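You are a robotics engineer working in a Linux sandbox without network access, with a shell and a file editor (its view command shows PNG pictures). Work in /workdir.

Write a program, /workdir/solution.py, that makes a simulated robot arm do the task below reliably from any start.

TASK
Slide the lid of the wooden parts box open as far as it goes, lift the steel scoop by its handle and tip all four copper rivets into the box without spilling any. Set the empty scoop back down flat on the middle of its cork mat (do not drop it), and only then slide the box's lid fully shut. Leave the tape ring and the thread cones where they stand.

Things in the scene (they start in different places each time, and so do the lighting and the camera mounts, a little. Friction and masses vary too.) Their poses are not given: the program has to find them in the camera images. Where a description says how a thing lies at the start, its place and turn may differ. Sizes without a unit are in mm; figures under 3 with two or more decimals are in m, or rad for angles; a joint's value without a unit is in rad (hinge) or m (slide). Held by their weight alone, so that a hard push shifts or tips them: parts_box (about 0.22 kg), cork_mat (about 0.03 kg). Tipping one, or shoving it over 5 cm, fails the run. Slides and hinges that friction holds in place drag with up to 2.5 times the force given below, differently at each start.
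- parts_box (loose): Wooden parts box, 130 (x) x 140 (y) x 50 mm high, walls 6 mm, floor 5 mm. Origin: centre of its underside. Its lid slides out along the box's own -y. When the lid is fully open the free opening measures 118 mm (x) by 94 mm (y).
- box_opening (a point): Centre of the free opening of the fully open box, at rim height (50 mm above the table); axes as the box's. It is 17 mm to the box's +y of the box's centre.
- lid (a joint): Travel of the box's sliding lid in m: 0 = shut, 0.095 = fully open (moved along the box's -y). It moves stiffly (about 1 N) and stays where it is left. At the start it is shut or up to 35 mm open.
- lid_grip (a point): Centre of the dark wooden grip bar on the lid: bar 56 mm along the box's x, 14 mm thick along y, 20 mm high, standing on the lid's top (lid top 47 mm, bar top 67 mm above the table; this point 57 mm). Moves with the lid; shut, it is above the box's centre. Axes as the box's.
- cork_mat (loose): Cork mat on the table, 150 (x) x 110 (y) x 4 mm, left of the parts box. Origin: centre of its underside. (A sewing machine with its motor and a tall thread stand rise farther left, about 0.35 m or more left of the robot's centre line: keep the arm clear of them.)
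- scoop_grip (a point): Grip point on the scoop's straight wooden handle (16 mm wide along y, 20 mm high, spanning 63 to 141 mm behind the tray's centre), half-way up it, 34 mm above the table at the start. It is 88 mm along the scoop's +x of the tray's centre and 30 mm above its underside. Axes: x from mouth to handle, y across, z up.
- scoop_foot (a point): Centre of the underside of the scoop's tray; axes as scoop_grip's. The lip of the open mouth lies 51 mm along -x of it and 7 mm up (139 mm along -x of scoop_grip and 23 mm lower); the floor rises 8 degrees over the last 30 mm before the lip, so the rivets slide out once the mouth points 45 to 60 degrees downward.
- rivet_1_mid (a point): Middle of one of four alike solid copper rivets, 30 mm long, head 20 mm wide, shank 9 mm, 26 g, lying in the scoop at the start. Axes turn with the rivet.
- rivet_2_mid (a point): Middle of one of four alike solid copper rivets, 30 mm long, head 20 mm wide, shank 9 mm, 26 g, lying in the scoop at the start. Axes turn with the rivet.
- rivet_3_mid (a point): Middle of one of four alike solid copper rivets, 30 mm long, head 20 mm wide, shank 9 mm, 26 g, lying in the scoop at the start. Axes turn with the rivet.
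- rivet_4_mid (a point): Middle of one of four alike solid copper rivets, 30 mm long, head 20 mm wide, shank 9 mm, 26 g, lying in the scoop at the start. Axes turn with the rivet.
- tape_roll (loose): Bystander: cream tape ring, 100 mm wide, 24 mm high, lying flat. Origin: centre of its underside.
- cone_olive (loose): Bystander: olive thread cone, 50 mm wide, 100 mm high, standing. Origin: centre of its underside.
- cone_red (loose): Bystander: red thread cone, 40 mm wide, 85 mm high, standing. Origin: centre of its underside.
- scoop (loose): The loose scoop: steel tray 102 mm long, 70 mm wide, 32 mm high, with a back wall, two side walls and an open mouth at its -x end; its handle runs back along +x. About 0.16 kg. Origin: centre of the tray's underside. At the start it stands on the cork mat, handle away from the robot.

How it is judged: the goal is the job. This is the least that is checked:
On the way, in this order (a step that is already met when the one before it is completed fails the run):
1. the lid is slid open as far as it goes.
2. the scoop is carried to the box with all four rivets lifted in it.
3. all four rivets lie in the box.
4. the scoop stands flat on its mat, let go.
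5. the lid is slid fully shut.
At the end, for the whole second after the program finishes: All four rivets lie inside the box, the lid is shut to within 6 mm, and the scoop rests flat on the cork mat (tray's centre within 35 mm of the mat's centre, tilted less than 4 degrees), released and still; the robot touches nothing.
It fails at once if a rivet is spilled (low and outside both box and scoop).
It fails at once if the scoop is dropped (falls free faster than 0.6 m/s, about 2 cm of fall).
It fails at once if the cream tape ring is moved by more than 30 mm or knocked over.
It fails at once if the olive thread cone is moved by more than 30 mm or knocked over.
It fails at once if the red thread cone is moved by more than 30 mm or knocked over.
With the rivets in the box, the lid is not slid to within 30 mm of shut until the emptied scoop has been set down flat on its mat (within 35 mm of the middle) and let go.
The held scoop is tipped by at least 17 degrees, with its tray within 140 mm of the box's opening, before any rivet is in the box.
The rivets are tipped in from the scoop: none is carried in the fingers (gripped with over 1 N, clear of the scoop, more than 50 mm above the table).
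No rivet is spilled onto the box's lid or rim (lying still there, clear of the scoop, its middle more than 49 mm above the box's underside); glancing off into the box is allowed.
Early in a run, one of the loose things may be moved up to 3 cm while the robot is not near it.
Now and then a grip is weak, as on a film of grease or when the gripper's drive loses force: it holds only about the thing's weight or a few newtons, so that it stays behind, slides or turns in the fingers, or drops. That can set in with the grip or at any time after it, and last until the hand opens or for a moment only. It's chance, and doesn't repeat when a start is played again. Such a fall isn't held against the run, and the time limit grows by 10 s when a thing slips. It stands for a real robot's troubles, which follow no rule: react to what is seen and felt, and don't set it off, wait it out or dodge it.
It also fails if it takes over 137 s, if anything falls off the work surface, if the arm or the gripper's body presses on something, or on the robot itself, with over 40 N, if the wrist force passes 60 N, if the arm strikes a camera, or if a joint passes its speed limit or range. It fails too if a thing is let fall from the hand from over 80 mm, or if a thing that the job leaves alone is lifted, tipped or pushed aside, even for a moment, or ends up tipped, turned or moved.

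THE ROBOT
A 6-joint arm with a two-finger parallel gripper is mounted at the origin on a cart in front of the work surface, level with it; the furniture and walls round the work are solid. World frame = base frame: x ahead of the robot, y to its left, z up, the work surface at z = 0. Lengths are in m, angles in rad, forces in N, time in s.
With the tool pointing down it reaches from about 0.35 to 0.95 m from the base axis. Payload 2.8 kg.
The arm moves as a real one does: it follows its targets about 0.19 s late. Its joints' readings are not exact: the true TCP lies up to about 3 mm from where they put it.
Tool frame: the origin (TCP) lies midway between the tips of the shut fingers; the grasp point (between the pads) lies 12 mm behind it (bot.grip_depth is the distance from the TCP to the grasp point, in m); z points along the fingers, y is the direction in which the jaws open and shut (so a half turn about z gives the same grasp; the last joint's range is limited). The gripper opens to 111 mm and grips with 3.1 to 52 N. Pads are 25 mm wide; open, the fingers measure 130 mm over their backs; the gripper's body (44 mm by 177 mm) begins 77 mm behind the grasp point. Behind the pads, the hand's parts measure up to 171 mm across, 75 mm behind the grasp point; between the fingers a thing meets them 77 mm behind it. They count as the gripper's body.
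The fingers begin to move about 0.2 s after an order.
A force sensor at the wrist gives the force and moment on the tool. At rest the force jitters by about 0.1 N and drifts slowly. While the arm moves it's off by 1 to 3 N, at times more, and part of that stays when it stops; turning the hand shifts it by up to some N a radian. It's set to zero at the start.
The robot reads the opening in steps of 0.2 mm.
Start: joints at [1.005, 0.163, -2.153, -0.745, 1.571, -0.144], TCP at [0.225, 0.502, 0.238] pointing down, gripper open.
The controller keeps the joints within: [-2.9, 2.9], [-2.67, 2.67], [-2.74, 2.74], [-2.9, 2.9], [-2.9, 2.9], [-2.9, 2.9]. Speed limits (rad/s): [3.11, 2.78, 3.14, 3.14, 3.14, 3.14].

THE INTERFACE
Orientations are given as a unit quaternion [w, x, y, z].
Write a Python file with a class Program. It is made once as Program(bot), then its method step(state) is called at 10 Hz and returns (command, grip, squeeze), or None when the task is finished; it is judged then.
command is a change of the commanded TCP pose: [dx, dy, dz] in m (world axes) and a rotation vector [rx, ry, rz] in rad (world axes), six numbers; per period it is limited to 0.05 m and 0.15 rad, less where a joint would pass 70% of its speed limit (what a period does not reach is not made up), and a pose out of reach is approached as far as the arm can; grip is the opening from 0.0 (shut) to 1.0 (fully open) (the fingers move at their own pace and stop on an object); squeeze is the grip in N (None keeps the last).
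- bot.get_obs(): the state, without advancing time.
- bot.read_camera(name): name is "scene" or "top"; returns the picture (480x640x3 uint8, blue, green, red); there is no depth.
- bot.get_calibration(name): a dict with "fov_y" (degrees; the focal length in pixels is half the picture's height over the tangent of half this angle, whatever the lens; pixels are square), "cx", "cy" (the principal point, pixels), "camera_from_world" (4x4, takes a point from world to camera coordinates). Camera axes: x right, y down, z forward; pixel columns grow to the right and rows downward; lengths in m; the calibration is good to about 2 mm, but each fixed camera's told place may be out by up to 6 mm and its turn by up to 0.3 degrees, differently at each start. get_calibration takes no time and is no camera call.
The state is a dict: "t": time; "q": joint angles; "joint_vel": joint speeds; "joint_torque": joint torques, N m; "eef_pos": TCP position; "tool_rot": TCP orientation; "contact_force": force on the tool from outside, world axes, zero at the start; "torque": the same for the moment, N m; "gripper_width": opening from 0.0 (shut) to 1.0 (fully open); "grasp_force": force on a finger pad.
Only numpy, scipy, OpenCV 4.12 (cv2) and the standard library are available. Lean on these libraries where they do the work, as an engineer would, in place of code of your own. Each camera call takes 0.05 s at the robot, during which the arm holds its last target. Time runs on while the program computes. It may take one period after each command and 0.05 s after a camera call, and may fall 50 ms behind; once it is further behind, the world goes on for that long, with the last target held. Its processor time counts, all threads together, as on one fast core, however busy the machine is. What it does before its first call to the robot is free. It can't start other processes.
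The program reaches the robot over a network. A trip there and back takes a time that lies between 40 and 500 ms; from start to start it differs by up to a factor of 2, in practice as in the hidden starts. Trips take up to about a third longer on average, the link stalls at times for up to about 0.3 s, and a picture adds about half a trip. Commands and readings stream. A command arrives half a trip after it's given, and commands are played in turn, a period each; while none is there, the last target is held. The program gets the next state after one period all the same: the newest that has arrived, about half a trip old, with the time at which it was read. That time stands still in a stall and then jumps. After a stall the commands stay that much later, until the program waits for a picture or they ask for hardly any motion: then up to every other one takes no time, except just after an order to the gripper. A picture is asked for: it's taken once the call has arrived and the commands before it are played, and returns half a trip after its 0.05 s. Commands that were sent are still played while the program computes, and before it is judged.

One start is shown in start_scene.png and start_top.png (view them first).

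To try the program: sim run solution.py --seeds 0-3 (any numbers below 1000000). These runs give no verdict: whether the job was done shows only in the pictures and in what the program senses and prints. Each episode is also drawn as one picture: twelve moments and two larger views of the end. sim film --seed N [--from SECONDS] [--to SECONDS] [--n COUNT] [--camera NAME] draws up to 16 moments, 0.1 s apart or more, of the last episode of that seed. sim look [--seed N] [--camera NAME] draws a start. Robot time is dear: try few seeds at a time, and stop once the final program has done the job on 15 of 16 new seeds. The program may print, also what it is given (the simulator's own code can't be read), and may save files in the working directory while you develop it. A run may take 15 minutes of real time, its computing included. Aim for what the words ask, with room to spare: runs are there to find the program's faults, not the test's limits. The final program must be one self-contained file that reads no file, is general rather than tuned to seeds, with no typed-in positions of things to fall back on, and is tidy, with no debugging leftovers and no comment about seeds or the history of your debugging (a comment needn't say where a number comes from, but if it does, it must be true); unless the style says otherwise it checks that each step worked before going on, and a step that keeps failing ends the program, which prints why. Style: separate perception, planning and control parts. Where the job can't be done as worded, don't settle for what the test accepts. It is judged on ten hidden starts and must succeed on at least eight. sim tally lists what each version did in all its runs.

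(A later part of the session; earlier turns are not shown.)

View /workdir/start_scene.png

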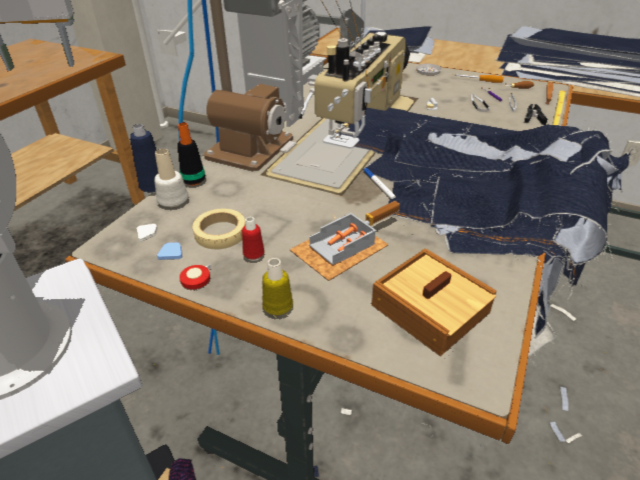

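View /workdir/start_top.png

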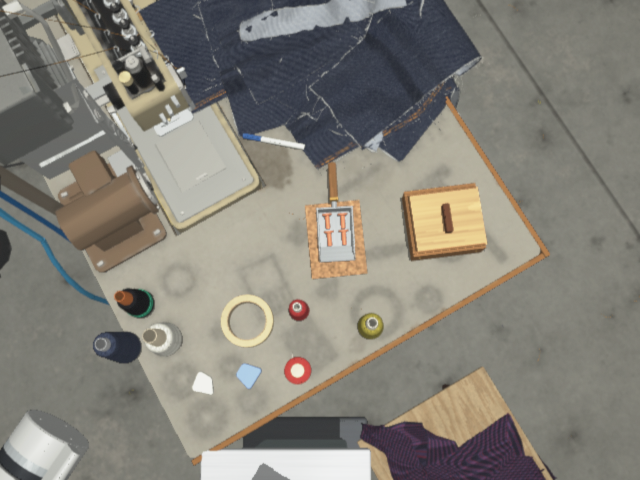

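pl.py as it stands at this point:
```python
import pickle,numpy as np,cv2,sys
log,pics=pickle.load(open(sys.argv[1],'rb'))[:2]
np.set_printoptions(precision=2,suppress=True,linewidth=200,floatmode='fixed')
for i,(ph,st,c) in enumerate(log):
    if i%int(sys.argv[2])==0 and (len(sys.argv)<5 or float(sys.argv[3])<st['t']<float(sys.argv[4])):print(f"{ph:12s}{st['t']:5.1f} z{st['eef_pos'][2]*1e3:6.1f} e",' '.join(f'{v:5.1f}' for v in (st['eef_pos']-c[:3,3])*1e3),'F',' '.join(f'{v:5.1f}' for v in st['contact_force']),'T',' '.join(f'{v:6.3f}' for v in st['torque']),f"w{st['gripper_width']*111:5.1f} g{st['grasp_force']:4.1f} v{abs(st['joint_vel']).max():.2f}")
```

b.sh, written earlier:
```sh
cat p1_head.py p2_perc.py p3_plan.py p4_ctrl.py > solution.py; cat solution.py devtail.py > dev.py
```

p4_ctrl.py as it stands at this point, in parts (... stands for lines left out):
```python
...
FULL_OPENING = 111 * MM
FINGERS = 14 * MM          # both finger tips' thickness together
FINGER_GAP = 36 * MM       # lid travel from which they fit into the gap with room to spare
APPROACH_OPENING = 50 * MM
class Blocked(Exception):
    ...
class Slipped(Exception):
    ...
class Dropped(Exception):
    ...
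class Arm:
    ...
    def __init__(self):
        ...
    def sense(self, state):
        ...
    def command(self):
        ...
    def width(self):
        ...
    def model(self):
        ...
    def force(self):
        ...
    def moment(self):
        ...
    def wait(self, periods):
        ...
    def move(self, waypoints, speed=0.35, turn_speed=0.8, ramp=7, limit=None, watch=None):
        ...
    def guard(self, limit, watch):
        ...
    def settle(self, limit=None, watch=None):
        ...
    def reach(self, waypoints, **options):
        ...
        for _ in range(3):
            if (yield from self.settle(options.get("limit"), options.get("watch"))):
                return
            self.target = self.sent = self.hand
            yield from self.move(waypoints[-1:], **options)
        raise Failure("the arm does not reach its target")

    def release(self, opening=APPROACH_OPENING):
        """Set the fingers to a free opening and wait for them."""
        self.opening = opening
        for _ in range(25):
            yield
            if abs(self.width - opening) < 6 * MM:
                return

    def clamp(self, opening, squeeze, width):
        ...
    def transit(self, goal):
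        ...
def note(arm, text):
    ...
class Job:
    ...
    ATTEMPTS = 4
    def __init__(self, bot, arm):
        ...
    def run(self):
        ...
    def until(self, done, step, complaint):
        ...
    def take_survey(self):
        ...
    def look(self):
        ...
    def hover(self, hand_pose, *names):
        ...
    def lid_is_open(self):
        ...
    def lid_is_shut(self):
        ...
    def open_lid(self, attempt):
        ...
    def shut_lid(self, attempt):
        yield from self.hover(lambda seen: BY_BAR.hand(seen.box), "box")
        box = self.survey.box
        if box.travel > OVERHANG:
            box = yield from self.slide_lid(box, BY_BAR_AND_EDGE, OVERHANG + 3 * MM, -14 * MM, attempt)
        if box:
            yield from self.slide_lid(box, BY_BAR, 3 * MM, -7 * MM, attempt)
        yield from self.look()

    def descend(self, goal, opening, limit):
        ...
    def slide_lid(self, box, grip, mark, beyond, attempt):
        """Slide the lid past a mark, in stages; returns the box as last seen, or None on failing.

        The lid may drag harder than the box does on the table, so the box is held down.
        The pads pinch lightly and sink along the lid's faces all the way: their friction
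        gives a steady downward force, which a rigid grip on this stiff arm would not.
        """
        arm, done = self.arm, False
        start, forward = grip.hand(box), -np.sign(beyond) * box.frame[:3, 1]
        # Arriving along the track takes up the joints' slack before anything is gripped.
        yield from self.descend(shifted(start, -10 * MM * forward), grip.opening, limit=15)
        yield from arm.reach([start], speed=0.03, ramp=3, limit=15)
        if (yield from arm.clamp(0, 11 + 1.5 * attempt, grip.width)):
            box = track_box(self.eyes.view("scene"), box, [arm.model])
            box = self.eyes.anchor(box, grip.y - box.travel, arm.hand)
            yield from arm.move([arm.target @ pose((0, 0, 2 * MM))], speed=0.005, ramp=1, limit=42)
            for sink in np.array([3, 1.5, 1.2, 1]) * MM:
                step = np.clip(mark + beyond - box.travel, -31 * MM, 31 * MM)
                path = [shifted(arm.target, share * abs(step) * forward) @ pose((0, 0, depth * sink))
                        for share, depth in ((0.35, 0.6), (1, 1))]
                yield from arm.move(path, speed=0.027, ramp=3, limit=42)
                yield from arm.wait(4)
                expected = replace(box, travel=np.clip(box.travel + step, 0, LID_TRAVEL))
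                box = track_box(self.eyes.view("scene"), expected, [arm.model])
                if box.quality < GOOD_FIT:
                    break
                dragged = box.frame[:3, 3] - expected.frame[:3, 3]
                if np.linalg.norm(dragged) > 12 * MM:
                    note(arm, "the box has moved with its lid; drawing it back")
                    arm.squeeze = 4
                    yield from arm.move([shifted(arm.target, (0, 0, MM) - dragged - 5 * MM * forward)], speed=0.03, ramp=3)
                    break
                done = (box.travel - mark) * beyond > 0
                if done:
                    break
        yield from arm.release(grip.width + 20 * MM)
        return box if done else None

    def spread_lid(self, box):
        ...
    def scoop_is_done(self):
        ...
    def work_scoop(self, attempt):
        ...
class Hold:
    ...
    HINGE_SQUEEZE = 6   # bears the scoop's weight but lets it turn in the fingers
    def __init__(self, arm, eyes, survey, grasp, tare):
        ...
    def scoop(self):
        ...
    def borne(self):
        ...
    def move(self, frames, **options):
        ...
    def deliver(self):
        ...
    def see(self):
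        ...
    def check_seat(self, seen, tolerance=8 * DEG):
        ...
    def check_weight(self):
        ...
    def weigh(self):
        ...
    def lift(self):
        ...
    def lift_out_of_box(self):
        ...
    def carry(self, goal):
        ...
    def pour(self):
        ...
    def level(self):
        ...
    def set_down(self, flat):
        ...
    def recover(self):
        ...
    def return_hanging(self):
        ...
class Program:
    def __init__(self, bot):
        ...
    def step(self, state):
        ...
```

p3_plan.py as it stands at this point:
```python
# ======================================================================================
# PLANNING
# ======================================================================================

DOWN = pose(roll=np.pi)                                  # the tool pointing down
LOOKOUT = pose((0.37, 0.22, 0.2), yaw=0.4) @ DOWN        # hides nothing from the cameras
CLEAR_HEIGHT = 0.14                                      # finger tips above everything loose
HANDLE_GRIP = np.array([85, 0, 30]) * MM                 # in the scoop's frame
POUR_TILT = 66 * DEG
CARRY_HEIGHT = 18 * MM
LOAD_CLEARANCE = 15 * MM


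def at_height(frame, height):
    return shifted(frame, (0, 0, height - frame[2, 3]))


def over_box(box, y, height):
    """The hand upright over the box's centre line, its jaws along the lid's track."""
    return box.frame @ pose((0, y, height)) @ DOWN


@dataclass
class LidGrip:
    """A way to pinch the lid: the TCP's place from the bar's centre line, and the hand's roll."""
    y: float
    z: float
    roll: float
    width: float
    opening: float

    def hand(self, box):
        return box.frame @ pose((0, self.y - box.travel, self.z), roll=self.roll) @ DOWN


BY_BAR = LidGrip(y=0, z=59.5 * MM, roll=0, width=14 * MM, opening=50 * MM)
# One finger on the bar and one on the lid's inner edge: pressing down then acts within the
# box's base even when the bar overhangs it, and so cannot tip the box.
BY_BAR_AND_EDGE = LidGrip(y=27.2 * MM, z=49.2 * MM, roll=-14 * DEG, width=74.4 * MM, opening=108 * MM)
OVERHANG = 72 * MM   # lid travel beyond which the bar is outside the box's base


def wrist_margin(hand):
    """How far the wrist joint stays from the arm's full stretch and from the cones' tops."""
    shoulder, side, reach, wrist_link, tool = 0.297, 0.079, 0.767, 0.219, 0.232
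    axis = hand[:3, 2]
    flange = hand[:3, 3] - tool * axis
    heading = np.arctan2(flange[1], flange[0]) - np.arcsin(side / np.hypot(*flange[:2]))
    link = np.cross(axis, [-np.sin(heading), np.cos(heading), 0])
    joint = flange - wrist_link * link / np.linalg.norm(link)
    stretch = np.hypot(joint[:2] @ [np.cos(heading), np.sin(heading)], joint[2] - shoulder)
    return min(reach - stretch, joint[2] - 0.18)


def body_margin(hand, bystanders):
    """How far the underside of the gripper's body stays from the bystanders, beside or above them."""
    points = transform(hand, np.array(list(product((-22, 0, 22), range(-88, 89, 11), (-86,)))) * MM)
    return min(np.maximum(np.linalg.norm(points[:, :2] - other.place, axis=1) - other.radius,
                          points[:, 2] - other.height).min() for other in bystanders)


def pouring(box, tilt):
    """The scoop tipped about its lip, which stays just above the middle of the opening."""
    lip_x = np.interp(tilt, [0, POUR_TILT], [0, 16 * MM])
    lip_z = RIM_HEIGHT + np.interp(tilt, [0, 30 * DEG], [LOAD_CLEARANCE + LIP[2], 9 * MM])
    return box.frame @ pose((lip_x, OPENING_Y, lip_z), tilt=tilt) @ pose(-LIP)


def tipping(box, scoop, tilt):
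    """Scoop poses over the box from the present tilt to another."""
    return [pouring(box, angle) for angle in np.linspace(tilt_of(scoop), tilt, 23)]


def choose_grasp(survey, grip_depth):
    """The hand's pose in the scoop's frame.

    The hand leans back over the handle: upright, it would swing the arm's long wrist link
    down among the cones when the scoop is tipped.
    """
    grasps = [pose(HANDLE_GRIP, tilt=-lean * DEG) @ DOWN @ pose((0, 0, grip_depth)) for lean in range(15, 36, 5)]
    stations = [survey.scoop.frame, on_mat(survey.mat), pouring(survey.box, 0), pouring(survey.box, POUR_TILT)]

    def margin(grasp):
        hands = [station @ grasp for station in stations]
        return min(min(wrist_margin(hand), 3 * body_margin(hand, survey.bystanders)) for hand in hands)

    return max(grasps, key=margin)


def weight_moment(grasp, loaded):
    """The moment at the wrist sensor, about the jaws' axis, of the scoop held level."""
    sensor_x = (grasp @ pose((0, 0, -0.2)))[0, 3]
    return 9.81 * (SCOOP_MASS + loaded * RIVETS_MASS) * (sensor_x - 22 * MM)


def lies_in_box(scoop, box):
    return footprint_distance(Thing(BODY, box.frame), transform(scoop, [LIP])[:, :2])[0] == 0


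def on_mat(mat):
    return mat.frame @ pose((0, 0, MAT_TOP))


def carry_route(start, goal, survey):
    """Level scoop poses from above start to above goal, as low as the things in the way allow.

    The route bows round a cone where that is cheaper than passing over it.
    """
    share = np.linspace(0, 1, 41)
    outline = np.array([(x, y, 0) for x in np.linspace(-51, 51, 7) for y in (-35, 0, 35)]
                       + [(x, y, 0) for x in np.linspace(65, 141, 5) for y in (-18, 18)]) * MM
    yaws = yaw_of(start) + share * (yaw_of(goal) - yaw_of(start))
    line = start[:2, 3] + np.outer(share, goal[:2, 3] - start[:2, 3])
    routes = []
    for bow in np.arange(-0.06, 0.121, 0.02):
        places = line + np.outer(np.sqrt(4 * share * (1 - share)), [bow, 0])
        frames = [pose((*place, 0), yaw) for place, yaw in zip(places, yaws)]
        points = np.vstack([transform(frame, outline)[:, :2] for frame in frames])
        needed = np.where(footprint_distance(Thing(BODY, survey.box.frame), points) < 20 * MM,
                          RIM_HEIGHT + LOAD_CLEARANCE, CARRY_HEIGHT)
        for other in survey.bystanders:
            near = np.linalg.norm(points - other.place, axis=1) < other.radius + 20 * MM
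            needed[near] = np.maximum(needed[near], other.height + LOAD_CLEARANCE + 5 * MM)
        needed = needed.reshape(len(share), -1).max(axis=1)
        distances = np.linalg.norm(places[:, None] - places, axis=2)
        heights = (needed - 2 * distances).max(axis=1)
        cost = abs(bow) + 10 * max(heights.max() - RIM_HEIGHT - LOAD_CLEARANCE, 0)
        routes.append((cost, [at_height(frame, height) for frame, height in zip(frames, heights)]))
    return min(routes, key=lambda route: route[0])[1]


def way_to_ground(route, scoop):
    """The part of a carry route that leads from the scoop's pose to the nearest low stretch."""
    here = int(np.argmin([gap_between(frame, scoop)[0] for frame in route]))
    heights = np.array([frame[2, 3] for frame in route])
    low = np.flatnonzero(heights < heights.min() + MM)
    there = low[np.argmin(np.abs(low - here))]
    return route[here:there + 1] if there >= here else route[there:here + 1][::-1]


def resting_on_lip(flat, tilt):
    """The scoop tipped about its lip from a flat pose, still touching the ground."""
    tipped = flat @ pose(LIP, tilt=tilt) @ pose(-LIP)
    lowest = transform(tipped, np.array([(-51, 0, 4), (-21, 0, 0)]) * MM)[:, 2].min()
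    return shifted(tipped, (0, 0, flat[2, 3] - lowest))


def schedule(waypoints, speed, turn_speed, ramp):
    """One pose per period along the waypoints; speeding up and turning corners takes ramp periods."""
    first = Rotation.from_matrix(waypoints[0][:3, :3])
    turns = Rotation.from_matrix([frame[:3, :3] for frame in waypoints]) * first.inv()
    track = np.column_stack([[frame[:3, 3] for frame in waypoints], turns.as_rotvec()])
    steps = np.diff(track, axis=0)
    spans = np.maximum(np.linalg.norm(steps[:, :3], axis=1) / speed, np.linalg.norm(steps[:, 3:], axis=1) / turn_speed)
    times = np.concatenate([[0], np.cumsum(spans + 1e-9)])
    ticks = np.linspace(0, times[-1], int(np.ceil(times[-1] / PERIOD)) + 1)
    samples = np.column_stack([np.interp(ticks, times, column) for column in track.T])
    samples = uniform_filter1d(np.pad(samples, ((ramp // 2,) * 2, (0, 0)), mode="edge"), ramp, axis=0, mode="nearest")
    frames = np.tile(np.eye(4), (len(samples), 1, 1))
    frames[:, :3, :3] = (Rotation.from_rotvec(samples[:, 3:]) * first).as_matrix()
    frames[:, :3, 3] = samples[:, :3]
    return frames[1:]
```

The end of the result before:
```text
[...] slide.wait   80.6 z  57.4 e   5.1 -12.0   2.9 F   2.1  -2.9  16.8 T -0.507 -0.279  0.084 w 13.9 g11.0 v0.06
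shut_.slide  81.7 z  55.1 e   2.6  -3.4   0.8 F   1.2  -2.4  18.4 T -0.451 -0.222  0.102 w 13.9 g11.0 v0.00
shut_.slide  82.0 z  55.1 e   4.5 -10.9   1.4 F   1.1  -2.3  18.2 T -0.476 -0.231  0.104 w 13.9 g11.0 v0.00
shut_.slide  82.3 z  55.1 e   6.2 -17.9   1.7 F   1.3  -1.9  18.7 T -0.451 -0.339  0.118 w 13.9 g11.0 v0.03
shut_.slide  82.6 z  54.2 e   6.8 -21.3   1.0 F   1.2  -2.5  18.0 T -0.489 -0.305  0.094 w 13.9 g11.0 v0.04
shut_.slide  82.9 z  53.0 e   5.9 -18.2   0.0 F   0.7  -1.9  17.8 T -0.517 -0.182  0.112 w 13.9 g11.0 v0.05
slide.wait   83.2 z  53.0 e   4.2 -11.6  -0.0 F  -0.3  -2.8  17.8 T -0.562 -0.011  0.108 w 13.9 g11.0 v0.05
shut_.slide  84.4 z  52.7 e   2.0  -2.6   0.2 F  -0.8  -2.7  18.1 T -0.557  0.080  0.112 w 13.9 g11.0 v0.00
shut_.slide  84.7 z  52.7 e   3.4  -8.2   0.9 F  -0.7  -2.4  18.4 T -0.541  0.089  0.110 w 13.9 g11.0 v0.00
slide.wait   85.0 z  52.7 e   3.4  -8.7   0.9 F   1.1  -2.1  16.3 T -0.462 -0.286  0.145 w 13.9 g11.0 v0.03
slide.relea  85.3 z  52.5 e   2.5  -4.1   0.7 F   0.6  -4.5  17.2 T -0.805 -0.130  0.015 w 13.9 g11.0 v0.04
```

```bash
cd /workdir; python3 - <<'E'
def rep(s,a,b):
    assert a in s,a
    return s.replace(a,b)
s=open('p4_ctrl.py').read()
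s=rep(s,'''            yield from arm.move([arm.target @ pose((0, 0, 2 * MM))], speed=0.005, ramp=1, limit=42)
            for sink in np.array([3, 1.5, 1.2, 1]) * MM:
''','''            yield from arm.press(4, 5.5 * MM)
            for sink in np.array([2, 1.2, 1, 0.5]) * MM:
''')
s=rep(s,'''    def release(''','''    def press(self, force, depth):
        """Advance along the fingers until the upward force has risen by so much, or the depth is used up."""
        step, start = 0.35 * MM, self.force[2]
        for _ in range(round(depth / step)):
            self.target = self.target @ pose((0, 0, step))
            yield
            if self.force[2] - start > force:
                return

    def release(''')
s=rep(s,'''        yield from arm.release(grip.width + 20 * MM)
''','''        arm.target = at_height(arm.target, max(arm.target[2, 3], arm.hand[2, 3]))
        yield from arm.release(grip.width + 20 * MM)
''')
s=rep(s,"BY_BAR, 3 * MM, -7 * MM","BY_BAR, 3 * MM, -5.5 * MM")
s=rep(s,"OVERHANG + 3 * MM, -14 * MM","OVERHANG, -14 * MM")
open('p4_ctrl.py','w').write(s)
s=open('p3_plan.py').read()
s=rep(s,"z=59.5 * MM","z=60 * MM")
s=rep(s,"OVERHANG = 72 * MM   # lid travel beyond which the bar is outside the box's base","OVERHANG = 75 * MM   # lid travel up to which pressing on the bar alone is safe")
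open('p3_plan.py','w').write(s)
E
sh b.sh; sim run dev.py --seeds 102,6 > o.txt;  grep -vE "printed|drawn|held|weigh" o.txt | cut -c1-100; python3 pl.py data/r48.155.pkl 3 66 88 | grep -E "slide|shut"
```

```bash
cd /workdir; cat p4_ctrl.py
```

```text
seed 102: ran (91.61 s, 1.62 s of it while the program computed)
  peaks (forces smoothed over 0.04 s; joint_speed as a share of its limit): {'wrist_N': 21.21, 'join
    tag 48.155
      0.0 track_box 485.9 -250.3 0.0 y13.9 t0.0 s28.8 q1.00 
      4.0 survey box 466.8 -251.9 0.0 y13.8 t0.0 s28.3 q0.94 | mat 514.9 20.3 0.0 y-4.2 t0.0 s0.0 q1
      12.1 track_box 466.8 -250.1 0.0 y13.9 t0.0 s28.7 q0.96 
      14.9 track_box 468.0 -251.7 0.0 y14.0 t0.0 s47.6 q0.94 
      25.9 survey box 466.5 -251.6 0.0 y14.1 t0.0 s94.1 q0.94 | mat 515.1 19.3 0.0 y-4.2 t0.0 s0.0 q
      25.9 survey box 466.5 -251.7 0.0 y14.1 t0.0 s94.2 q0.93 | mat 515.2 19.1 0.0 y-4.2 t0.0 s0.0 q
      57.8 survey box 465.5 -252.0 0.0 y14.5 t0.0 s94.1 q0.93 | mat 515.2 19.1 0.0 y-4.2 t0.0 s0.0 q
      66.0 track_box 465.9 -251.3 0.0 y14.2 t0.0 s95.2 q0.93 
      70.0 track_box 467.1 -248.9 0.0 y14.2 t0.0 s71.5 q0.89 
      76.5 track_box 466.8 -249.0 0.0 y14.1 t0.0 s70.9 q0.96 
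      80.5 track_box 468.1 -250.0 0.0 y14.4 t0.0 s40.4 q0.96 
      83.2 track_box 467.9 -249.1 0.0 y14.7 t0.0 s10.3 q0.95 
      85.1 track_box 467.1 -245.9 0.0 y14.8 t0.0 s0.7 q0.96 
      89.1 survey box 466.7 -246.6 0.0 y14.3 t0.0 s-0.3 q0.91 | mat 515.0 19.6 0.0 y-4.2 t0.0 s0.0 q
     89.1 s: done
    lean -35
seed 6: ran (98.62 s, 1.9 s of it while the program computed)
  peaks (forces smoothed over 0.04 s; joint_speed as a share of its limit): {'wrist_N': 26.36, 'join
    tag 104.859
      0.0 track_box 587.4 -298.0 0.0 y-8.6 t0.0 s30.5 q1.00 
      3.9 survey box 585.9 -301.6 0.0 y-8.7 t0.0 s28.8 q0.98 | mat 521.7 -15.7 0.0 y-7.2 t0.0 s0.0 q
      7.2 s: something seems to have been moved
      10.3 survey box 609.5 -304.2 0.0 y-8.7 t0.0 s28.9 q0.99 | mat 521.7 -15.7 0.0 y-7.2 t0.0 s0.0 
      18.5 track_box 610.2 -299.6 0.0 y-8.3 t0.0 s30.2 q0.99 
      21.2 track_box 610.5 -302.9 0.0 y-8.2 t0.0 s47.2 q0.96 
      32.3 survey box 609.7 -301.8 0.0 y-8.1 t0.0 s94.0 q0.97 | mat 521.3 -18.6 0.0 y-7.2 t0.0 s0.0 
      32.3 survey box 609.6 -302.4 0.0 y-8.1 t0.0 s94.1 q0.97 | mat 521.2 -19.3 0.0 y-7.2 t0.0 s0.0 
      64.4 survey box 609.5 -302.4 0.0 y-8.0 t0.0 s94.1 q0.97 | mat 521.2 -19.3 0.0 y-7.2 t0.0 s0.0 
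      72.8 track_box 609.5 -302.4 0.0 y-7.9 t0.0 s95.4 q0.92 
      76.9 track_box 612.4 -300.8 0.0 y-7.9 t0.0 s68.8 q0.89 
      83.3 track_box 611.3 -300.1 0.0 y-7.9 t0.0 s68.6 q0.95 
      87.4 track_box 613.1 -301.2 0.0 y-7.2 t0.0 s38.2 q0.97 
      90.1 track_box 613.0 -300.8 0.0 y-7.1 t0.0 s7.3 q0.97 
      91.8 track_box 613.1 -298.3 0.0 y-7.1 t0.0 s0.3 q0.96 
      96.1 survey box 612.9 -298.5 0.0 y-7.5 t0.0 s-0.4 q0.99 | mat 521.4 -18.1 0.0 y-7.2 t0.0 s0.0 
     96.1 s: done
    lean -25
2 run
slide.press  67.0 z  49.4 e   0.0   0.5   0.9 F  -0.1   0.5   2.5 T  0.142  0.010  0.012 w 73.8 g11.0 v0.00
slide.press  67.3 z  49.4 e  -0.0   0.8   1.9 F  -0.1   0.5   2.7 T  0.138  0.028  0.010 w 73.8 g11.0 v0.00
slide.press  67.6 z  49.4 e  -0.1   1.0   3.0 F  -0.1   0.3   2.7 T  0.162  0.004  0.008 w 73.8 g11.0 v0.00
slide.press  67.9 z  49.9 e   0.1   1.1   4.4 F   0.0   0.1  -2.7 T  0.254  0.084  0.005 w 73.8 g11.0 v0.01
shut_.slide  68.2 z  49.3 e   0.4   0.4   4.6 F  -2.0   2.1  10.4 T  0.415  0.368 -0.037 w 73.8 g11.0 v0.04
shut_.slide  68.5 z  49.0 e   2.3  -6.4   5.1 F  -2.2   2.4  17.0 T -0.066  0.247 -0.085 w 73.8 g11.0 v0.02
shut_.slide  68.8 z  48.7 e   4.3 -13.9   5.3 F  -0.7   0.7  20.1 T -0.766 -0.090 -0.095 w 74.1 g11.0 v0.01
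shut_.slide  69.0 z  48.8 e   6.4 -21.3   5.7 F  -3.3  -0.5  13.5 T -0.729  0.406 -0.088 w 74.1 g11.0 v0.02
shut_.slide  69.4 z  48.9 e   7.6 -21.1   6.0 F  -0.7  -2.8  13.5 T -1.087  0.048 -0.027 w 74.1 g11.0 v0.05
slide.wait   69.7 z  48.8 e   6.3 -16.0   6.0 F  -2.3  -3.5  15.6 T -1.161  0.216 -0.050 w 74.1 g11.0 v0.05
slide.relea  70.0 z  48.8 e   4.3  -8.2   0.0 F  -2.7  -3.2  16.7 T -1.299  0.305 -0.141 w 74.1 g11.0 v0.05
slide.relea  71.2 z  48.8 e   3.2  -3.8   0.0 F  -3.0  -3.2  17.3 T -1.351  0.316 -0.172 w 74.1 g11.0 v0.00
slide.relea  71.5 z  48.7 e   3.1  -3.7  -0.0 F  -0.8  -2.9  19.1 T -1.412 -0.130 -0.035 w 74.1 g11.0 v0.02
slide.desce  71.8 z  48.2 e   0.3  -0.6  -4.4 F   0.4   0.4  -0.3 T  0.169  0.056  0.006 w 93.1 g 0.0 v0.04
slide.desce  72.1 z  49.3 e   0.4   0.3 -34.1 F   0.0  -0.1  -0.5 T  0.158  0.052  0.008 w 94.4 g 0.0 v0.01
slide.desce  72.4 z  49.4 e  -0.3   2.5 -45.6 F   0.1   0.1   0.0 T  0.141  0.040 -0.000 w 94.4 g 0.0 v0.02
slide.desce  72.7 z  62.1 e  -6.3  20.7 -32.9 F  -1.4  -0.0  -0.8 T  0.163  0.051 -0.010 w 94.4 g 0.0 v0.34
slide.desce  73.0 z  93.8 e -10.3  37.5  -1.2 F  -1.2   0.8   0.9 T  0.155  0.053 -0.005 w 94.4 g 0.0 v0.20
slide.desce  73.3 z  90.4 e -11.1  39.1   2.4 F  -0.8   0.3   0.1 T  0.142  0.047 -0.012 w 74.1 g 0.0 v0.69
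slide.desce  73.6 z  92.2 e  -3.9  17.8  25.2 F   0.4   1.3   0.1 T  0.019  0.013 -0.005 w 50.2 g 0.0 v0.71
slide.reach  73.9 z  93.1 e  -0.2   5.3  33.1 F  -0.2   0.5   0.0 T -0.003  0.003  0.001 w 50.0 g 0.0 v0.07
slide.reach  74.2 z  80.9 e   1.6  -5.3  20.9 F  -0.2  -0.7   0.8 T -0.029  0.006 -0.015 w 50.0 g 0.0 v0.23
slide.clamp  75.4 z  60.1 e   0.1   0.0   0.1 F   0.5   0.1  -0.2 T -0.011  0.014 -0.006 w 50.0 g 0.0 v0.01
slide.clamp  75.7 z  60.6 e   0.2   0.3   0.6 F   0.2  -0.1  -0.2 T -0.014  0.006  0.012 w 50.0 g 0.0 v0.00
slide.clamp  76.0 z  60.6 e   0.3   0.4   0.6 F  -0.0  -0.1  -0.3 T -0.014  0.011 -0.014 w 50.0 g 0.0 v0.00
slide.clamp  76.3 z  60.6 e   0.2   0.4   0.6 F  -0.2  -0.2  -0.3 T -0.006  0.005 -0.006 w 25.6 g 0.0 v0.00
slide.press  77.5 z  60.6 e   0.2   0.4   1.3 F  -0.1  -0.2  -0.4 T -0.019 -0.000 -0.018 w 13.9 g11.0 v0.00
slide.press  77.8 z  60.6 e   0.3   0.4   2.4 F  -0.0  -0.2  -0.4 T -0.019 -0.013 -0.020 w 13.9 g11.0 v0.00
slide.press  78.0 z  60.6 e   0.3   0.4   3.4 F  -0.1  -0.3  -0.2 T -0.012  0.001  0.004 w 13.9 g11.0 v0.00
slide.press  78.3 z  61.2 e   0.7  -0.0   5.1 F  -0.5   0.1  -2.4 T  0.014  0.061  0.019 w 13.9 g11.0 v0.01
slide.press  78.7 z  60.7 e   0.9  -0.2   5.6 F   0.7  -0.3  -1.6 T -0.017  0.027  0.012 w 13.9 g11.0 v0.03
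shut_.slide  78.9 z  60.3 e   2.8  -5.8   5.8 F  -4.0   1.5  17.1 T  0.301  0.861 -0.017 w 13.9 g11.0 v0.02
shut_.slide  79.2 z  60.0 e   5.1 -13.6   6.2 F  -3.5   1.5  20.4 T  0.239  0.635  0.009 w 13.9 g11.1 v0.01
shut_.slide  79.5 z  59.5 e   7.3 -21.2   6.0 F  -4.1   0.8  18.5 T  0.141  0.710  0.049 w 13.9 g11.1 v0.02
shut_.slide  79.8 z  58.9 e   8.5 -24.2   5.7 F  -1.4  -2.7  19.0 T -0.576  0.064  0.054 w 13.9 g11.0 v0.05
slide.wait   80.1 z  56.7 e   6.9 -18.1   3.6 F   1.3  -2.5  17.7 T -0.488 -0.303  0.064 w 13.9 g11.0 v0.06
slide.wait   80.5 z  54.2 e   4.1  -9.0   1.1 F   2.2  -2.2  16.9 T -0.458 -0.410  0.117 w 13.9 g11.0 v0.06
shut_.slide  81.6 z  52.7 e   2.9  -5.7  -0.0 F   2.3  -1.9  14.2 T -0.419 -0.487  0.077 w 13.9 g11.0 v0.01
shut_.slide  81.9 z  52.7 e   4.8 -13.3   0.4 F   2.3  -2.1  14.3 T -0.407 -0.492  0.091 w 13.9 g11.0 v0.00
shut_.slide  82.2 z  52.7 e   6.4 -20.0   0.5 F   0.7  -1.7  18.1 T -0.482 -0.186  0.074 w 13.9 g11.0 v0.03
shut_.slide  82.5 z  52.6 e   6.7 -21.4   0.6 F  -1.5  -3.2  19.2 T -0.609  0.208  0.072 w 13.9 g11.0 v0.05
slide.wait   82.8 z  52.2 e   5.5 -16.4   0.3 F  -0.7  -2.9  18.8 T -0.560  0.134  0.081 w 13.9 g11.0 v0.05
slide.wait   83.1 z  52.0 e   3.6  -9.1   0.1 F  -0.7  -1.7  16.7 T -0.543 -0.001  0.073 w 13.9 g11.0 v0.05
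shut_.slide  84.2 z  51.8 e   2.8  -6.0   0.5 F  -1.2  -3.0  19.0 T -0.579  0.177  0.077 w 13.9 g11.0 v0.00
shut_.slide  84.6 z  51.9 e   4.5 -12.7   0.9 F  -1.3  -2.8  19.1 T -0.578  0.183  0.072 w 13.9 g11.0 v0.00
slide.wait   84.9 z  51.6 e   4.1 -11.2   0.7 F   0.0  -2.8  18.7 T -0.561  0.037  0.085 w 13.9 g11.0 v0.04
slide.relea  85.1 z  51.0 e   2.9  -6.2   0.0 F  -0.2  -2.6  17.8 T -0.533 -0.081  0.085 w 13.9 g11.0 v0.05
slide.relea  86.3 z  50.7 e   1.6  -1.0  -0.3 F   1.2  -3.7  15.5 T -0.759 -0.228  0.025 w 13.9 g11.0 v0.00
slide.relea  86.6 z  50.8 e   1.6  -1.0  -0.2 F   1.1  -3.6  15.4 T -0.764 -0.259  0.037 w 13.9 g11.0 v0.00
```

```text
# ======================================================================================
# CONTROL
# Motions are generators that yield once per period.
# ======================================================================================

FULL_OPENING = 111 * MM
FINGERS = 14 * MM          # both finger tips' thickness together
FINGER_GAP = 36 * MM       # lid travel from which they fit into the gap with room to spare
APPROACH_OPENING = 50 * MM


class Blocked(Exception):
    """The hand has met something that it should not have."""


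class Slipped(Exception):
    """The scoop has moved in the fingers."""


class Dropped(Exception):
    """The scoop has left the fingers."""


class Arm:
    """Streams targets to the robot and reads its senses."""

    def __init__(self):
        self.state = self.hand = self.target = self.sent = None
        self.opening, self.squeeze = APPROACH_OPENING, 20.0

    def sense(self, state):
        self.state = state
        self.hand = pose(state["eef_pos"])
        self.hand[:3, :3] = Rotation.from_quat(np.roll(state["tool_rot"], -1)).as_matrix()
        if self.sent is None:
            self.target = self.sent = self.hand

    def command(self):
        turn = Rotation.from_matrix(self.target[:3, :3] @ self.sent[:3, :3].T).as_rotvec()
        change = np.concatenate([self.target[:3, 3] - self.sent[:3, 3], turn])
        self.sent = self.target
        return change, self.opening / FULL_OPENING, self.squeeze

    @property
    def width(self):
        return self.state["gripper_width"] * FULL_OPENING

    @property
    def model(self):
        return hand_model(self.target, self.width)

    @property
    def force(self):
        return np.asarray(self.state["contact_force"])

    @property
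    def moment(self):
        """The wrist's moment about the axis on which the jaws shut."""
        return self.state["torque"] @ self.hand[:3, 1]

    def wait(self, periods):
        for _ in range(periods):
            yield

    def move(self, waypoints, speed=0.35, turn_speed=0.8, ramp=7, limit=None, watch=None):
        """Pass through the waypoints; raises Blocked above a force limit, and calls watch each period."""
        for self.target in schedule([self.target, *waypoints], speed, turn_speed, ramp):
            yield
            self.guard(limit, watch)

    def guard(self, limit, watch):
        if limit and np.linalg.norm(self.force) > limit:
            raise Blocked
        if watch:
            watch()

    def settle(self, limit=None, watch=None):
        """Wait until the arm, which lags its targets, is seen to stand still; True if on target."""
        still, last_time = 0, self.state["t"]
        for _ in range(30):
            yield
            self.guard(limit, watch)
            if self.state["t"] == last_time:
                continue
            last_time = self.state["t"]
            still = still + 1 if np.abs(self.state["joint_vel"]).max() < 0.03 else 0
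            distance, angle = gap_between(self.hand, self.target)
            if still and distance < 2 * MM and angle < 0.5 * DEG:
                return True
            if still >= 8:
                break
        return False

    def reach(self, waypoints, **options):
        """Move through free space and make sure of having arrived."""
        yield from self.move(waypoints, **options)
        for _ in range(3):
            if (yield from self.settle(options.get("limit"), options.get("watch"))):
                return
            self.target = self.sent = self.hand
            yield from self.move(waypoints[-1:], **options)
        raise Failure("the arm does not reach its target")

    def press(self, force, depth):
        """Advance along the fingers until the upward force has risen by so much, or the depth is used up."""
        step, start = 0.35 * MM, self.force[2]
        for _ in range(round(depth / step)):
            self.target = self.target @ pose((0, 0, step))
            yield
            if self.force[2] - start > force:
                return

    def release(self, opening=APPROACH_OPENING):
        """Set the fingers to a free opening and wait for them."""
        self.opening = opening
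        for _ in range(25):
            yield
            if abs(self.width - opening) < 6 * MM:
                return

    def clamp(self, opening, squeeze, width):
        """Drive the fingers towards an opening; True if they come to bear at the expected width."""
        self.opening, self.squeeze = opening, squeeze
        for _ in range(20):
            yield
            if self.state["grasp_force"] > 0.7 * squeeze and abs(self.width - width) < 3 * MM:
                yield
                return True
        return False

    def transit(self, goal):
        """Rise, then cross to a pose above the things."""
        risen = at_height(self.target, max(CLEAR_HEIGHT + 0.02, self.target[2, 3]))
        yield from self.move([risen, goal], speed=0.4)


def note(arm, text):
    print(f"{arm.state['t']:5.1f} s: {text}")


class Job:
    """The steps of the task; each is checked, and tried again if it has not worked."""

    ATTEMPTS = 4

    def __init__(self, bot, arm):
        self.arm, self.eyes, self.grip_depth = arm, Eyes(bot), bot.grip_depth
        self.survey = None
        self.spread_at = None          # the hand's pose when the lid met its stop
        self.grasp = self.tare = None

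    def run(self):
        if not any(self.eyes.reconcile() for _ in range(self.ATTEMPTS)):
            raise Failure("the box is not seen clearly")
        yield from self.look()
        yield from self.until(self.lid_is_open, self.open_lid, "the lid does not open fully")
        yield from self.until(self.scoop_is_done, self.work_scoop, "the scoop is not back on its mat, empty")
        yield from self.until(self.lid_is_shut, self.shut_lid, "the lid does not shut")

    def until(self, done, step, complaint):
        for attempt in range(self.ATTEMPTS):
            try:
                yield from step(attempt)
            except Blocked:
                note(self.arm, "the hand met something")
                yield from self.arm.release()
                yield from self.look()
            if done():
                return
            note(self.arm, f"not yet: {complaint}")
        raise Failure(complaint)

    # ---- looking -----------------------------------------------------------------------

    def take_survey(self):
        for _ in range(self.ATTEMPTS):
            survey = self.eyes.survey(self.survey)
            if survey:
                self.survey = survey
                return
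        raise Failure("the box, the mat or the scoop cannot be found")

    def look(self):
        yield from self.arm.transit(LOOKOUT)
        yield from self.arm.wait(1)
        self.take_survey()

    def hover(self, hand_pose, *names):
        """Go above a pose planned from the survey, and survey again if the named things have moved."""
        for _ in range(self.ATTEMPTS):
            before, goal = self.survey, hand_pose(self.survey)
            yield from self.arm.transit(at_height(goal, CLEAR_HEIGHT))
            yield from self.arm.wait(2)
            view, others = self.eyes.view("scene"), [before.mat, self.arm.model]
            things = [getattr(before, name) for name in names]
            if all(unmoved(refine([view], thing, FLAT, others), thing) for thing in things):
                return goal
            note(self.arm, "something seems to have been moved")
            yield from self.look()
            if all(unmoved(getattr(self.survey, name), thing) for name, thing in zip(names, things)):
                goal = hand_pose(self.survey)
                yield from self.arm.transit(at_height(goal, CLEAR_HEIGHT))
                return goal
        raise Failure("the things do not stay in place")

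    # ---- the lid -----------------------------------------------------------------------

    def lid_is_open(self):
        return self.spread_at is not None and self.survey.box.travel > LID_TRAVEL - 5 * MM

    def lid_is_shut(self):
        return self.survey.box.travel < 3 * MM

    def open_lid(self, attempt):
        """Slide the lid until the fingers fit into the gap, then spread them in it."""
        yield from self.hover(lambda seen: BY_BAR.hand(seen.box), "box")
        box = self.survey.box
        if box.travel < FINGER_GAP:
            box = yield from self.slide_lid(box, BY_BAR, FINGER_GAP, 10 * MM, attempt)
        if box:
            yield from self.spread_lid(box)
        yield from self.look()
        if self.lid_is_open():
            self.eyes.anchor(self.survey.box, OPENING_Y, self.spread_at)
            self.take_survey()

    def shut_lid(self, attempt):
        yield from self.hover(lambda seen: BY_BAR.hand(seen.box), "box")
        box = self.survey.box
        if box.travel > OVERHANG:
            box = yield from self.slide_lid(box, BY_BAR_AND_EDGE, OVERHANG, -14 * MM, attempt)
        if box:
            yield from self.slide_lid(box, BY_BAR, 3 * MM, -5.5 * MM, attempt)
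        yield from self.look()

    def descend(self, goal, opening, limit):
        """Lift the fingers just clear of the box, set them, and bring them down to a pose."""
        arm, above = self.arm, 95 * MM
        if arm.target[2, 3] < above:
            yield from arm.move([at_height(arm.target, above)], speed=0.15, ramp=3)
        arm.opening = opening
        yield from arm.move([at_height(goal, above)], speed=0.2, ramp=5)
        yield from arm.move([goal], speed=0.08, ramp=3, limit=limit)

    def slide_lid(self, box, grip, mark, beyond, attempt):
        """Slide the lid past a mark, in stages; returns the box as last seen, or None on failing.

        The lid may drag harder than the box does on the table, so the box is held down.
        The pads pinch lightly and sink along the lid's faces all the way: their friction
        gives a steady downward force, which a rigid grip on this stiff arm would not.
        """
        arm, done = self.arm, False
        start, forward = grip.hand(box), -np.sign(beyond) * box.frame[:3, 1]
        # Arriving along the track takes up the joints' slack before anything is gripped.
        yield from self.descend(shifted(start, -10 * MM * forward), grip.opening, limit=15)
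        yield from arm.reach([start], speed=0.03, ramp=3, limit=15)
        if (yield from arm.clamp(0, 11 + 1.5 * attempt, grip.width)):
            box = track_box(self.eyes.view("scene"), box, [arm.model])
            box = self.eyes.anchor(box, grip.y - box.travel, arm.hand)
            yield from arm.press(4, 5.5 * MM)
            for sink in np.array([2, 1.2, 1, 0.5]) * MM:
                step = np.clip(mark + beyond - box.travel, -31 * MM, 31 * MM)
                path = [shifted(arm.target, share * abs(step) * forward) @ pose((0, 0, depth * sink))
                        for share, depth in ((0.35, 0.6), (1, 1))]
                yield from arm.move(path, speed=0.027, ramp=3, limit=42)
                yield from arm.wait(4)
                expected = replace(box, travel=np.clip(box.travel + step, 0, LID_TRAVEL))
                box = track_box(self.eyes.view("scene"), expected, [arm.model])
                if box.quality < GOOD_FIT:
                    break
                dragged = box.frame[:3, 3] - expected.frame[:3, 3]
                if np.linalg.norm(dragged) > 12 * MM:
                    note(arm, "the box has moved with its lid; drawing it back")
                    arm.squeeze = 4
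                    yield from arm.move([shifted(arm.target, (0, 0, MM) - dragged - 5 * MM * forward)], speed=0.03, ramp=3)
                    break
                done = (box.travel - mark) * beyond > 0
                if done:
                    break
        arm.target = at_height(arm.target, max(arm.target[2, 3], arm.hand[2, 3]))
        yield from arm.release(grip.width + 20 * MM)
        return box if done else None

    def spread_lid(self, box):
        """Push the lid away from the back wall with the fingers' backs, which leaves the box be."""
        arm, depth, slack = self.arm, 35 * MM, 6 * MM
        gap = min(box.travel, OPENING_WIDTH)
        yield from self.descend(over_box(box, BACK_WALL - gap / 2, depth), 0, limit=10)
        yield from arm.settle(limit=10)
        arm.opening, arm.squeeze = gap - FINGERS - slack, 12
        yield from arm.wait(2)
        for arm.target in schedule([arm.target, over_box(box, OPENING_Y, depth)], 0.018, 1, 3):
            centre = transform(np.linalg.inv(box.frame), arm.target[:3, 3])[1]
            arm.opening = 2 * (BACK_WALL - centre) - FINGERS - slack
            yield
        yield from arm.settle()
        stalled = yield from arm.clamp(OPENING_WIDTH - FINGERS + 8 * MM, 12, OPENING_WIDTH - FINGERS)
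        self.spread_at = arm.hand if stalled else None
        arm.opening = APPROACH_OPENING
        yield from arm.wait(4)

    # ---- the scoop ---------------------------------------------------------------------

    def scoop_is_done(self):
        survey = self.survey
        if survey.spilled:
            raise Failure("a rivet lies outside both box and scoop")
        done = not survey.loaded and np.linalg.norm(survey.scoop.place - survey.mat.place) < 20 * MM
        if done and not survey.filled:
            raise Failure("the scoop is empty, but no rivets show in the box")
        return done

    def work_scoop(self, attempt):
        """Pick the scoop up, empty it if it holds rivets, and put it on its mat."""
        arm = self.arm
        arm.opening = APPROACH_OPENING
        standing = not lies_in_box(self.survey.scoop.frame, self.survey.box)
        if standing:
            self.grasp = choose_grasp(self.survey, self.grip_depth)
        start = yield from self.hover(lambda seen: seen.scoop.frame @ self.grasp, "scoop", "box")
        yield from arm.reach([start], speed=0.12, ramp=5, limit=15)
        if standing:
            self.tare = arm.moment
        if (yield from arm.clamp(0, 50, width=16 * MM)):
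            try:
                yield from Hold(arm, self.eyes, self.survey, self.grasp, self.tare).deliver()
            except Dropped:
                note(arm, "the scoop has dropped out of the fingers")
        yield from arm.release()
        yield from self.look()


class Hold:
    """Handling of the scoop from the moment it is gripped until it stands again."""

    HINGE_SQUEEZE = 6   # bears the scoop's weight but lets it turn in the fingers

    def __init__(self, arm, eyes, survey, grasp, tare):
        self.arm, self.eyes, self.survey, self.grasp = arm, eyes, survey, grasp
        self.loaded = survey.loaded
        self.route = [survey.scoop.frame]
        self.tare = tare   # the empty hand's moment in the attitude that holds the scoop level
        self.full_moment = weight_moment(grasp, self.loaded)
        self.light_readings = set()

    @property
    def scoop(self):
        """Where the scoop is, if it has not moved in the fingers."""
        return self.arm.target @ np.linalg.inv(self.grasp)

    @property
    def borne(self):
        """The share of the level scoop's weight moment that the hand bears."""
        return (self.arm.moment - self.tare) / self.full_moment

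    def move(self, frames, **options):
        yield from self.arm.move([frame @ self.grasp for frame in frames], **options)

    def deliver(self):
        box, home = self.survey.box, on_mat(self.survey.mat)
        try:
            fallen = lies_in_box(self.scoop, box)
            yield from self.lift_out_of_box() if fallen else self.lift()
            if self.loaded and not fallen:
                yield from self.carry(pouring(box, 0))
            if self.loaded:
                self.check_seat((yield from self.pour()))
            if self.survey.loaded or fallen:
                yield from self.level()
            yield from self.carry(home)
            yield from self.set_down(home)
        except Slipped:
            note(self.arm, "the scoop has slipped")
            yield from self.recover()

    # ---- checks ------------------------------------------------------------------------

    def see(self):
        """The scoop as the scene camera sees it, and whether it holds rivets."""
        if self.arm.width < 8 * MM:
            raise Dropped
        view = self.eyes.view("scene")
        others = [self.survey.box, self.survey.mat, self.arm.model]
        seen = track_held_scoop(view, self.scoop, HANDLE_GRIP, others)
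        return seen, holds_rivets(view, seen)

    def check_seat(self, seen, tolerance=8 * DEG):
        change = np.linalg.inv(self.scoop) @ seen.frame
        slide = np.linalg.norm(transform(change, HANDLE_GRIP) - HANDLE_GRIP)
        if seen.quality > 0.5 and (abs(tilt_of(change)) > tolerance or slide > 18 * MM):
            raise Slipped

    def check_weight(self):
        """A scoop that swings down in the fingers takes most of its moment off the wrist."""
        if self.borne > 0.72:
            self.light_readings.clear()
        else:
            self.light_readings.add(self.arm.state["t"])
        if len(self.light_readings) > 1:
            raise Slipped

    def weigh(self):
        """At rest with the scoop level: check the hold, and note its moment for the next carry."""
        self.full_moment = weight_moment(self.grasp, self.loaded)
        readings = []
        for _ in range(3):
            yield
            readings.append(self.borne)
        if np.mean(readings) < 0.56:
            raise Slipped
        self.full_moment *= np.mean(readings)

    # ---- the regular course ------------------------------------------------------------

    def lift(self):
        yield from self.move([at_height(self.scoop, CARRY_HEIGHT)], speed=0.04, ramp=3)
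        yield from self.arm.settle()
        yield from self.weigh()
        self.check_seat(self.see()[0], 5 * DEG)

    def lift_out_of_box(self):
        above = pouring(self.survey.box, max(tilt_of(self.scoop), 0))
        raised = at_height(self.scoop, above[2, 3] + 10 * MM)
        yield from self.move([raised, above], speed=0.05, ramp=3)

    def carry(self, goal):
        self.route = carry_route(self.scoop, goal, self.survey)
        yield from self.move(self.route, speed=0.14, ramp=5, watch=self.check_weight)
        yield from self.arm.settle(watch=self.check_weight)

    def pour(self):
        """Tip the scoop, shaking it if rivets stay behind; returns it as last seen."""
        yield from self.move(tipping(self.survey.box, self.scoop, POUR_TILT), turn_speed=0.35, ramp=5)
        for shakes_left in (2, 1, 0):
            yield from self.arm.wait(6)
            seen, self.loaded = self.see()
            if not self.loaded or not shakes_left:
                return seen
            yield from self.move([self.scoop @ pose((10 * MM, 0, 0)), self.scoop] * 3, speed=0.06, ramp=1)

    def level(self):
        yield from self.move(tipping(self.survey.box, self.scoop, 0), turn_speed=0.6, ramp=5)
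        yield from self.arm.settle()
        self.loaded = False
        yield from self.weigh()
        self.check_seat(self.see()[0])

    def set_down(self, flat):
        """Lower the scoop in small steps until the ground takes its weight."""
        yield from self.move([shifted(flat, (0, 0, 6 * MM))], speed=0.04, ramp=3)
        for height in np.arange(1, -10, -1.5) * MM:
            yield from self.move([shifted(flat, (0, 0, height))], speed=0.012, ramp=3)
            yield from self.arm.wait(9)
            if self.borne < 0.4:
                return

    # ---- after a slip ------------------------------------------------------------------

    def recover(self):
        """Get the scoop standing again, so that it can be gripped afresh."""
        if self.arm.width < 8 * MM:
            raise Dropped
        box = self.survey.box
        # A loaded scoop counts as over the box where it slipped, an empty one where it stops.
        scoop = self.arm.hand @ np.linalg.inv(self.grasp) if self.loaded else self.scoop
        reach = 5 * MM if self.loaded else 40 * MM
        if footprint_distance(Thing(BODY, box.frame), transform(scoop, [(-30 * MM, 0, 0)])[:, :2])[0] > reach:
            yield from self.move(way_to_ground(self.route, self.scoop), speed=0.08, ramp=3)
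            on_cork = footprint_distance(self.survey.mat, self.scoop[None, :2, 3])[0] < 25 * MM
            self.arm.squeeze = self.HINGE_SQUEEZE
            yield from self.move([at_height(self.scoop, MAT_TOP * on_cork)], speed=0.03, ramp=3)
            yield from self.arm.settle()
            return
        if self.loaded and tilt_of(self.scoop) < 5 * DEG:
            yield from self.move([pouring(box, 0)], speed=0.06, ramp=3)
            yield from self.pour()
        yield from self.return_hanging()

    def return_hanging(self):
        """Lift the empty scoop out of the box however it hangs, and lay it on the mat lip first."""
        arm, home = self.arm, on_mat(self.survey.mat)
        high = RIM_HEIGHT + 0.16 - HANDLE_GRIP[2]
        pivot = transform(self.scoop, HANDLE_GRIP)
        raised = shifted(self.scoop, (0, 0, high + HANDLE_GRIP[2] - pivot[2]))
        level = at_height(pose(pivot, yaw_of(raised)) @ pose(-HANDLE_GRIP), high)
        route = [shifted(frame, (0, 0, high - CARRY_HEIGHT)) if frame[2, 3] > 0.08 else at_height(frame, high)
                 for frame in carry_route(level, home, self.survey)]
        yield from self.move([raised, level, *route], speed=0.15, turn_speed=0.6, ramp=5)
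        yield from arm.settle()
        seen, _ = self.see()
        held_at = transform(np.linalg.inv(seen.frame), transform(self.scoop, HANDLE_GRIP))
        arc = [shifted(home, transform(resting_on_lip(home, tilt), held_at) - transform(home, HANDLE_GRIP))
               for tilt in np.linspace(max(tilt_of(seen.frame), 0), 0, 12)]
        yield from self.move([shifted(arc[0], (0, 0, 0.03)), shifted(arc[0], (0, 0, 3 * MM))], speed=0.08, ramp=5)
        arm.squeeze = self.HINGE_SQUEEZE
        yield from self.move(arc, speed=0.06, ramp=3)
        yield from arm.settle()


class Program:
    def __init__(self, bot):
        self.arm = Arm()
        self.job = Job(bot, self.arm)
        self.steps = self.job.run()

    def step(self, state):
        self.arm.sense(state)
        try:
            next(self.steps)
        except StopIteration:
            note(self.arm, "done")
            return None
        except Failure as failure:
            note(self.arm, f"stopped: {failure}")
            return None
        return self.arm.command()
```

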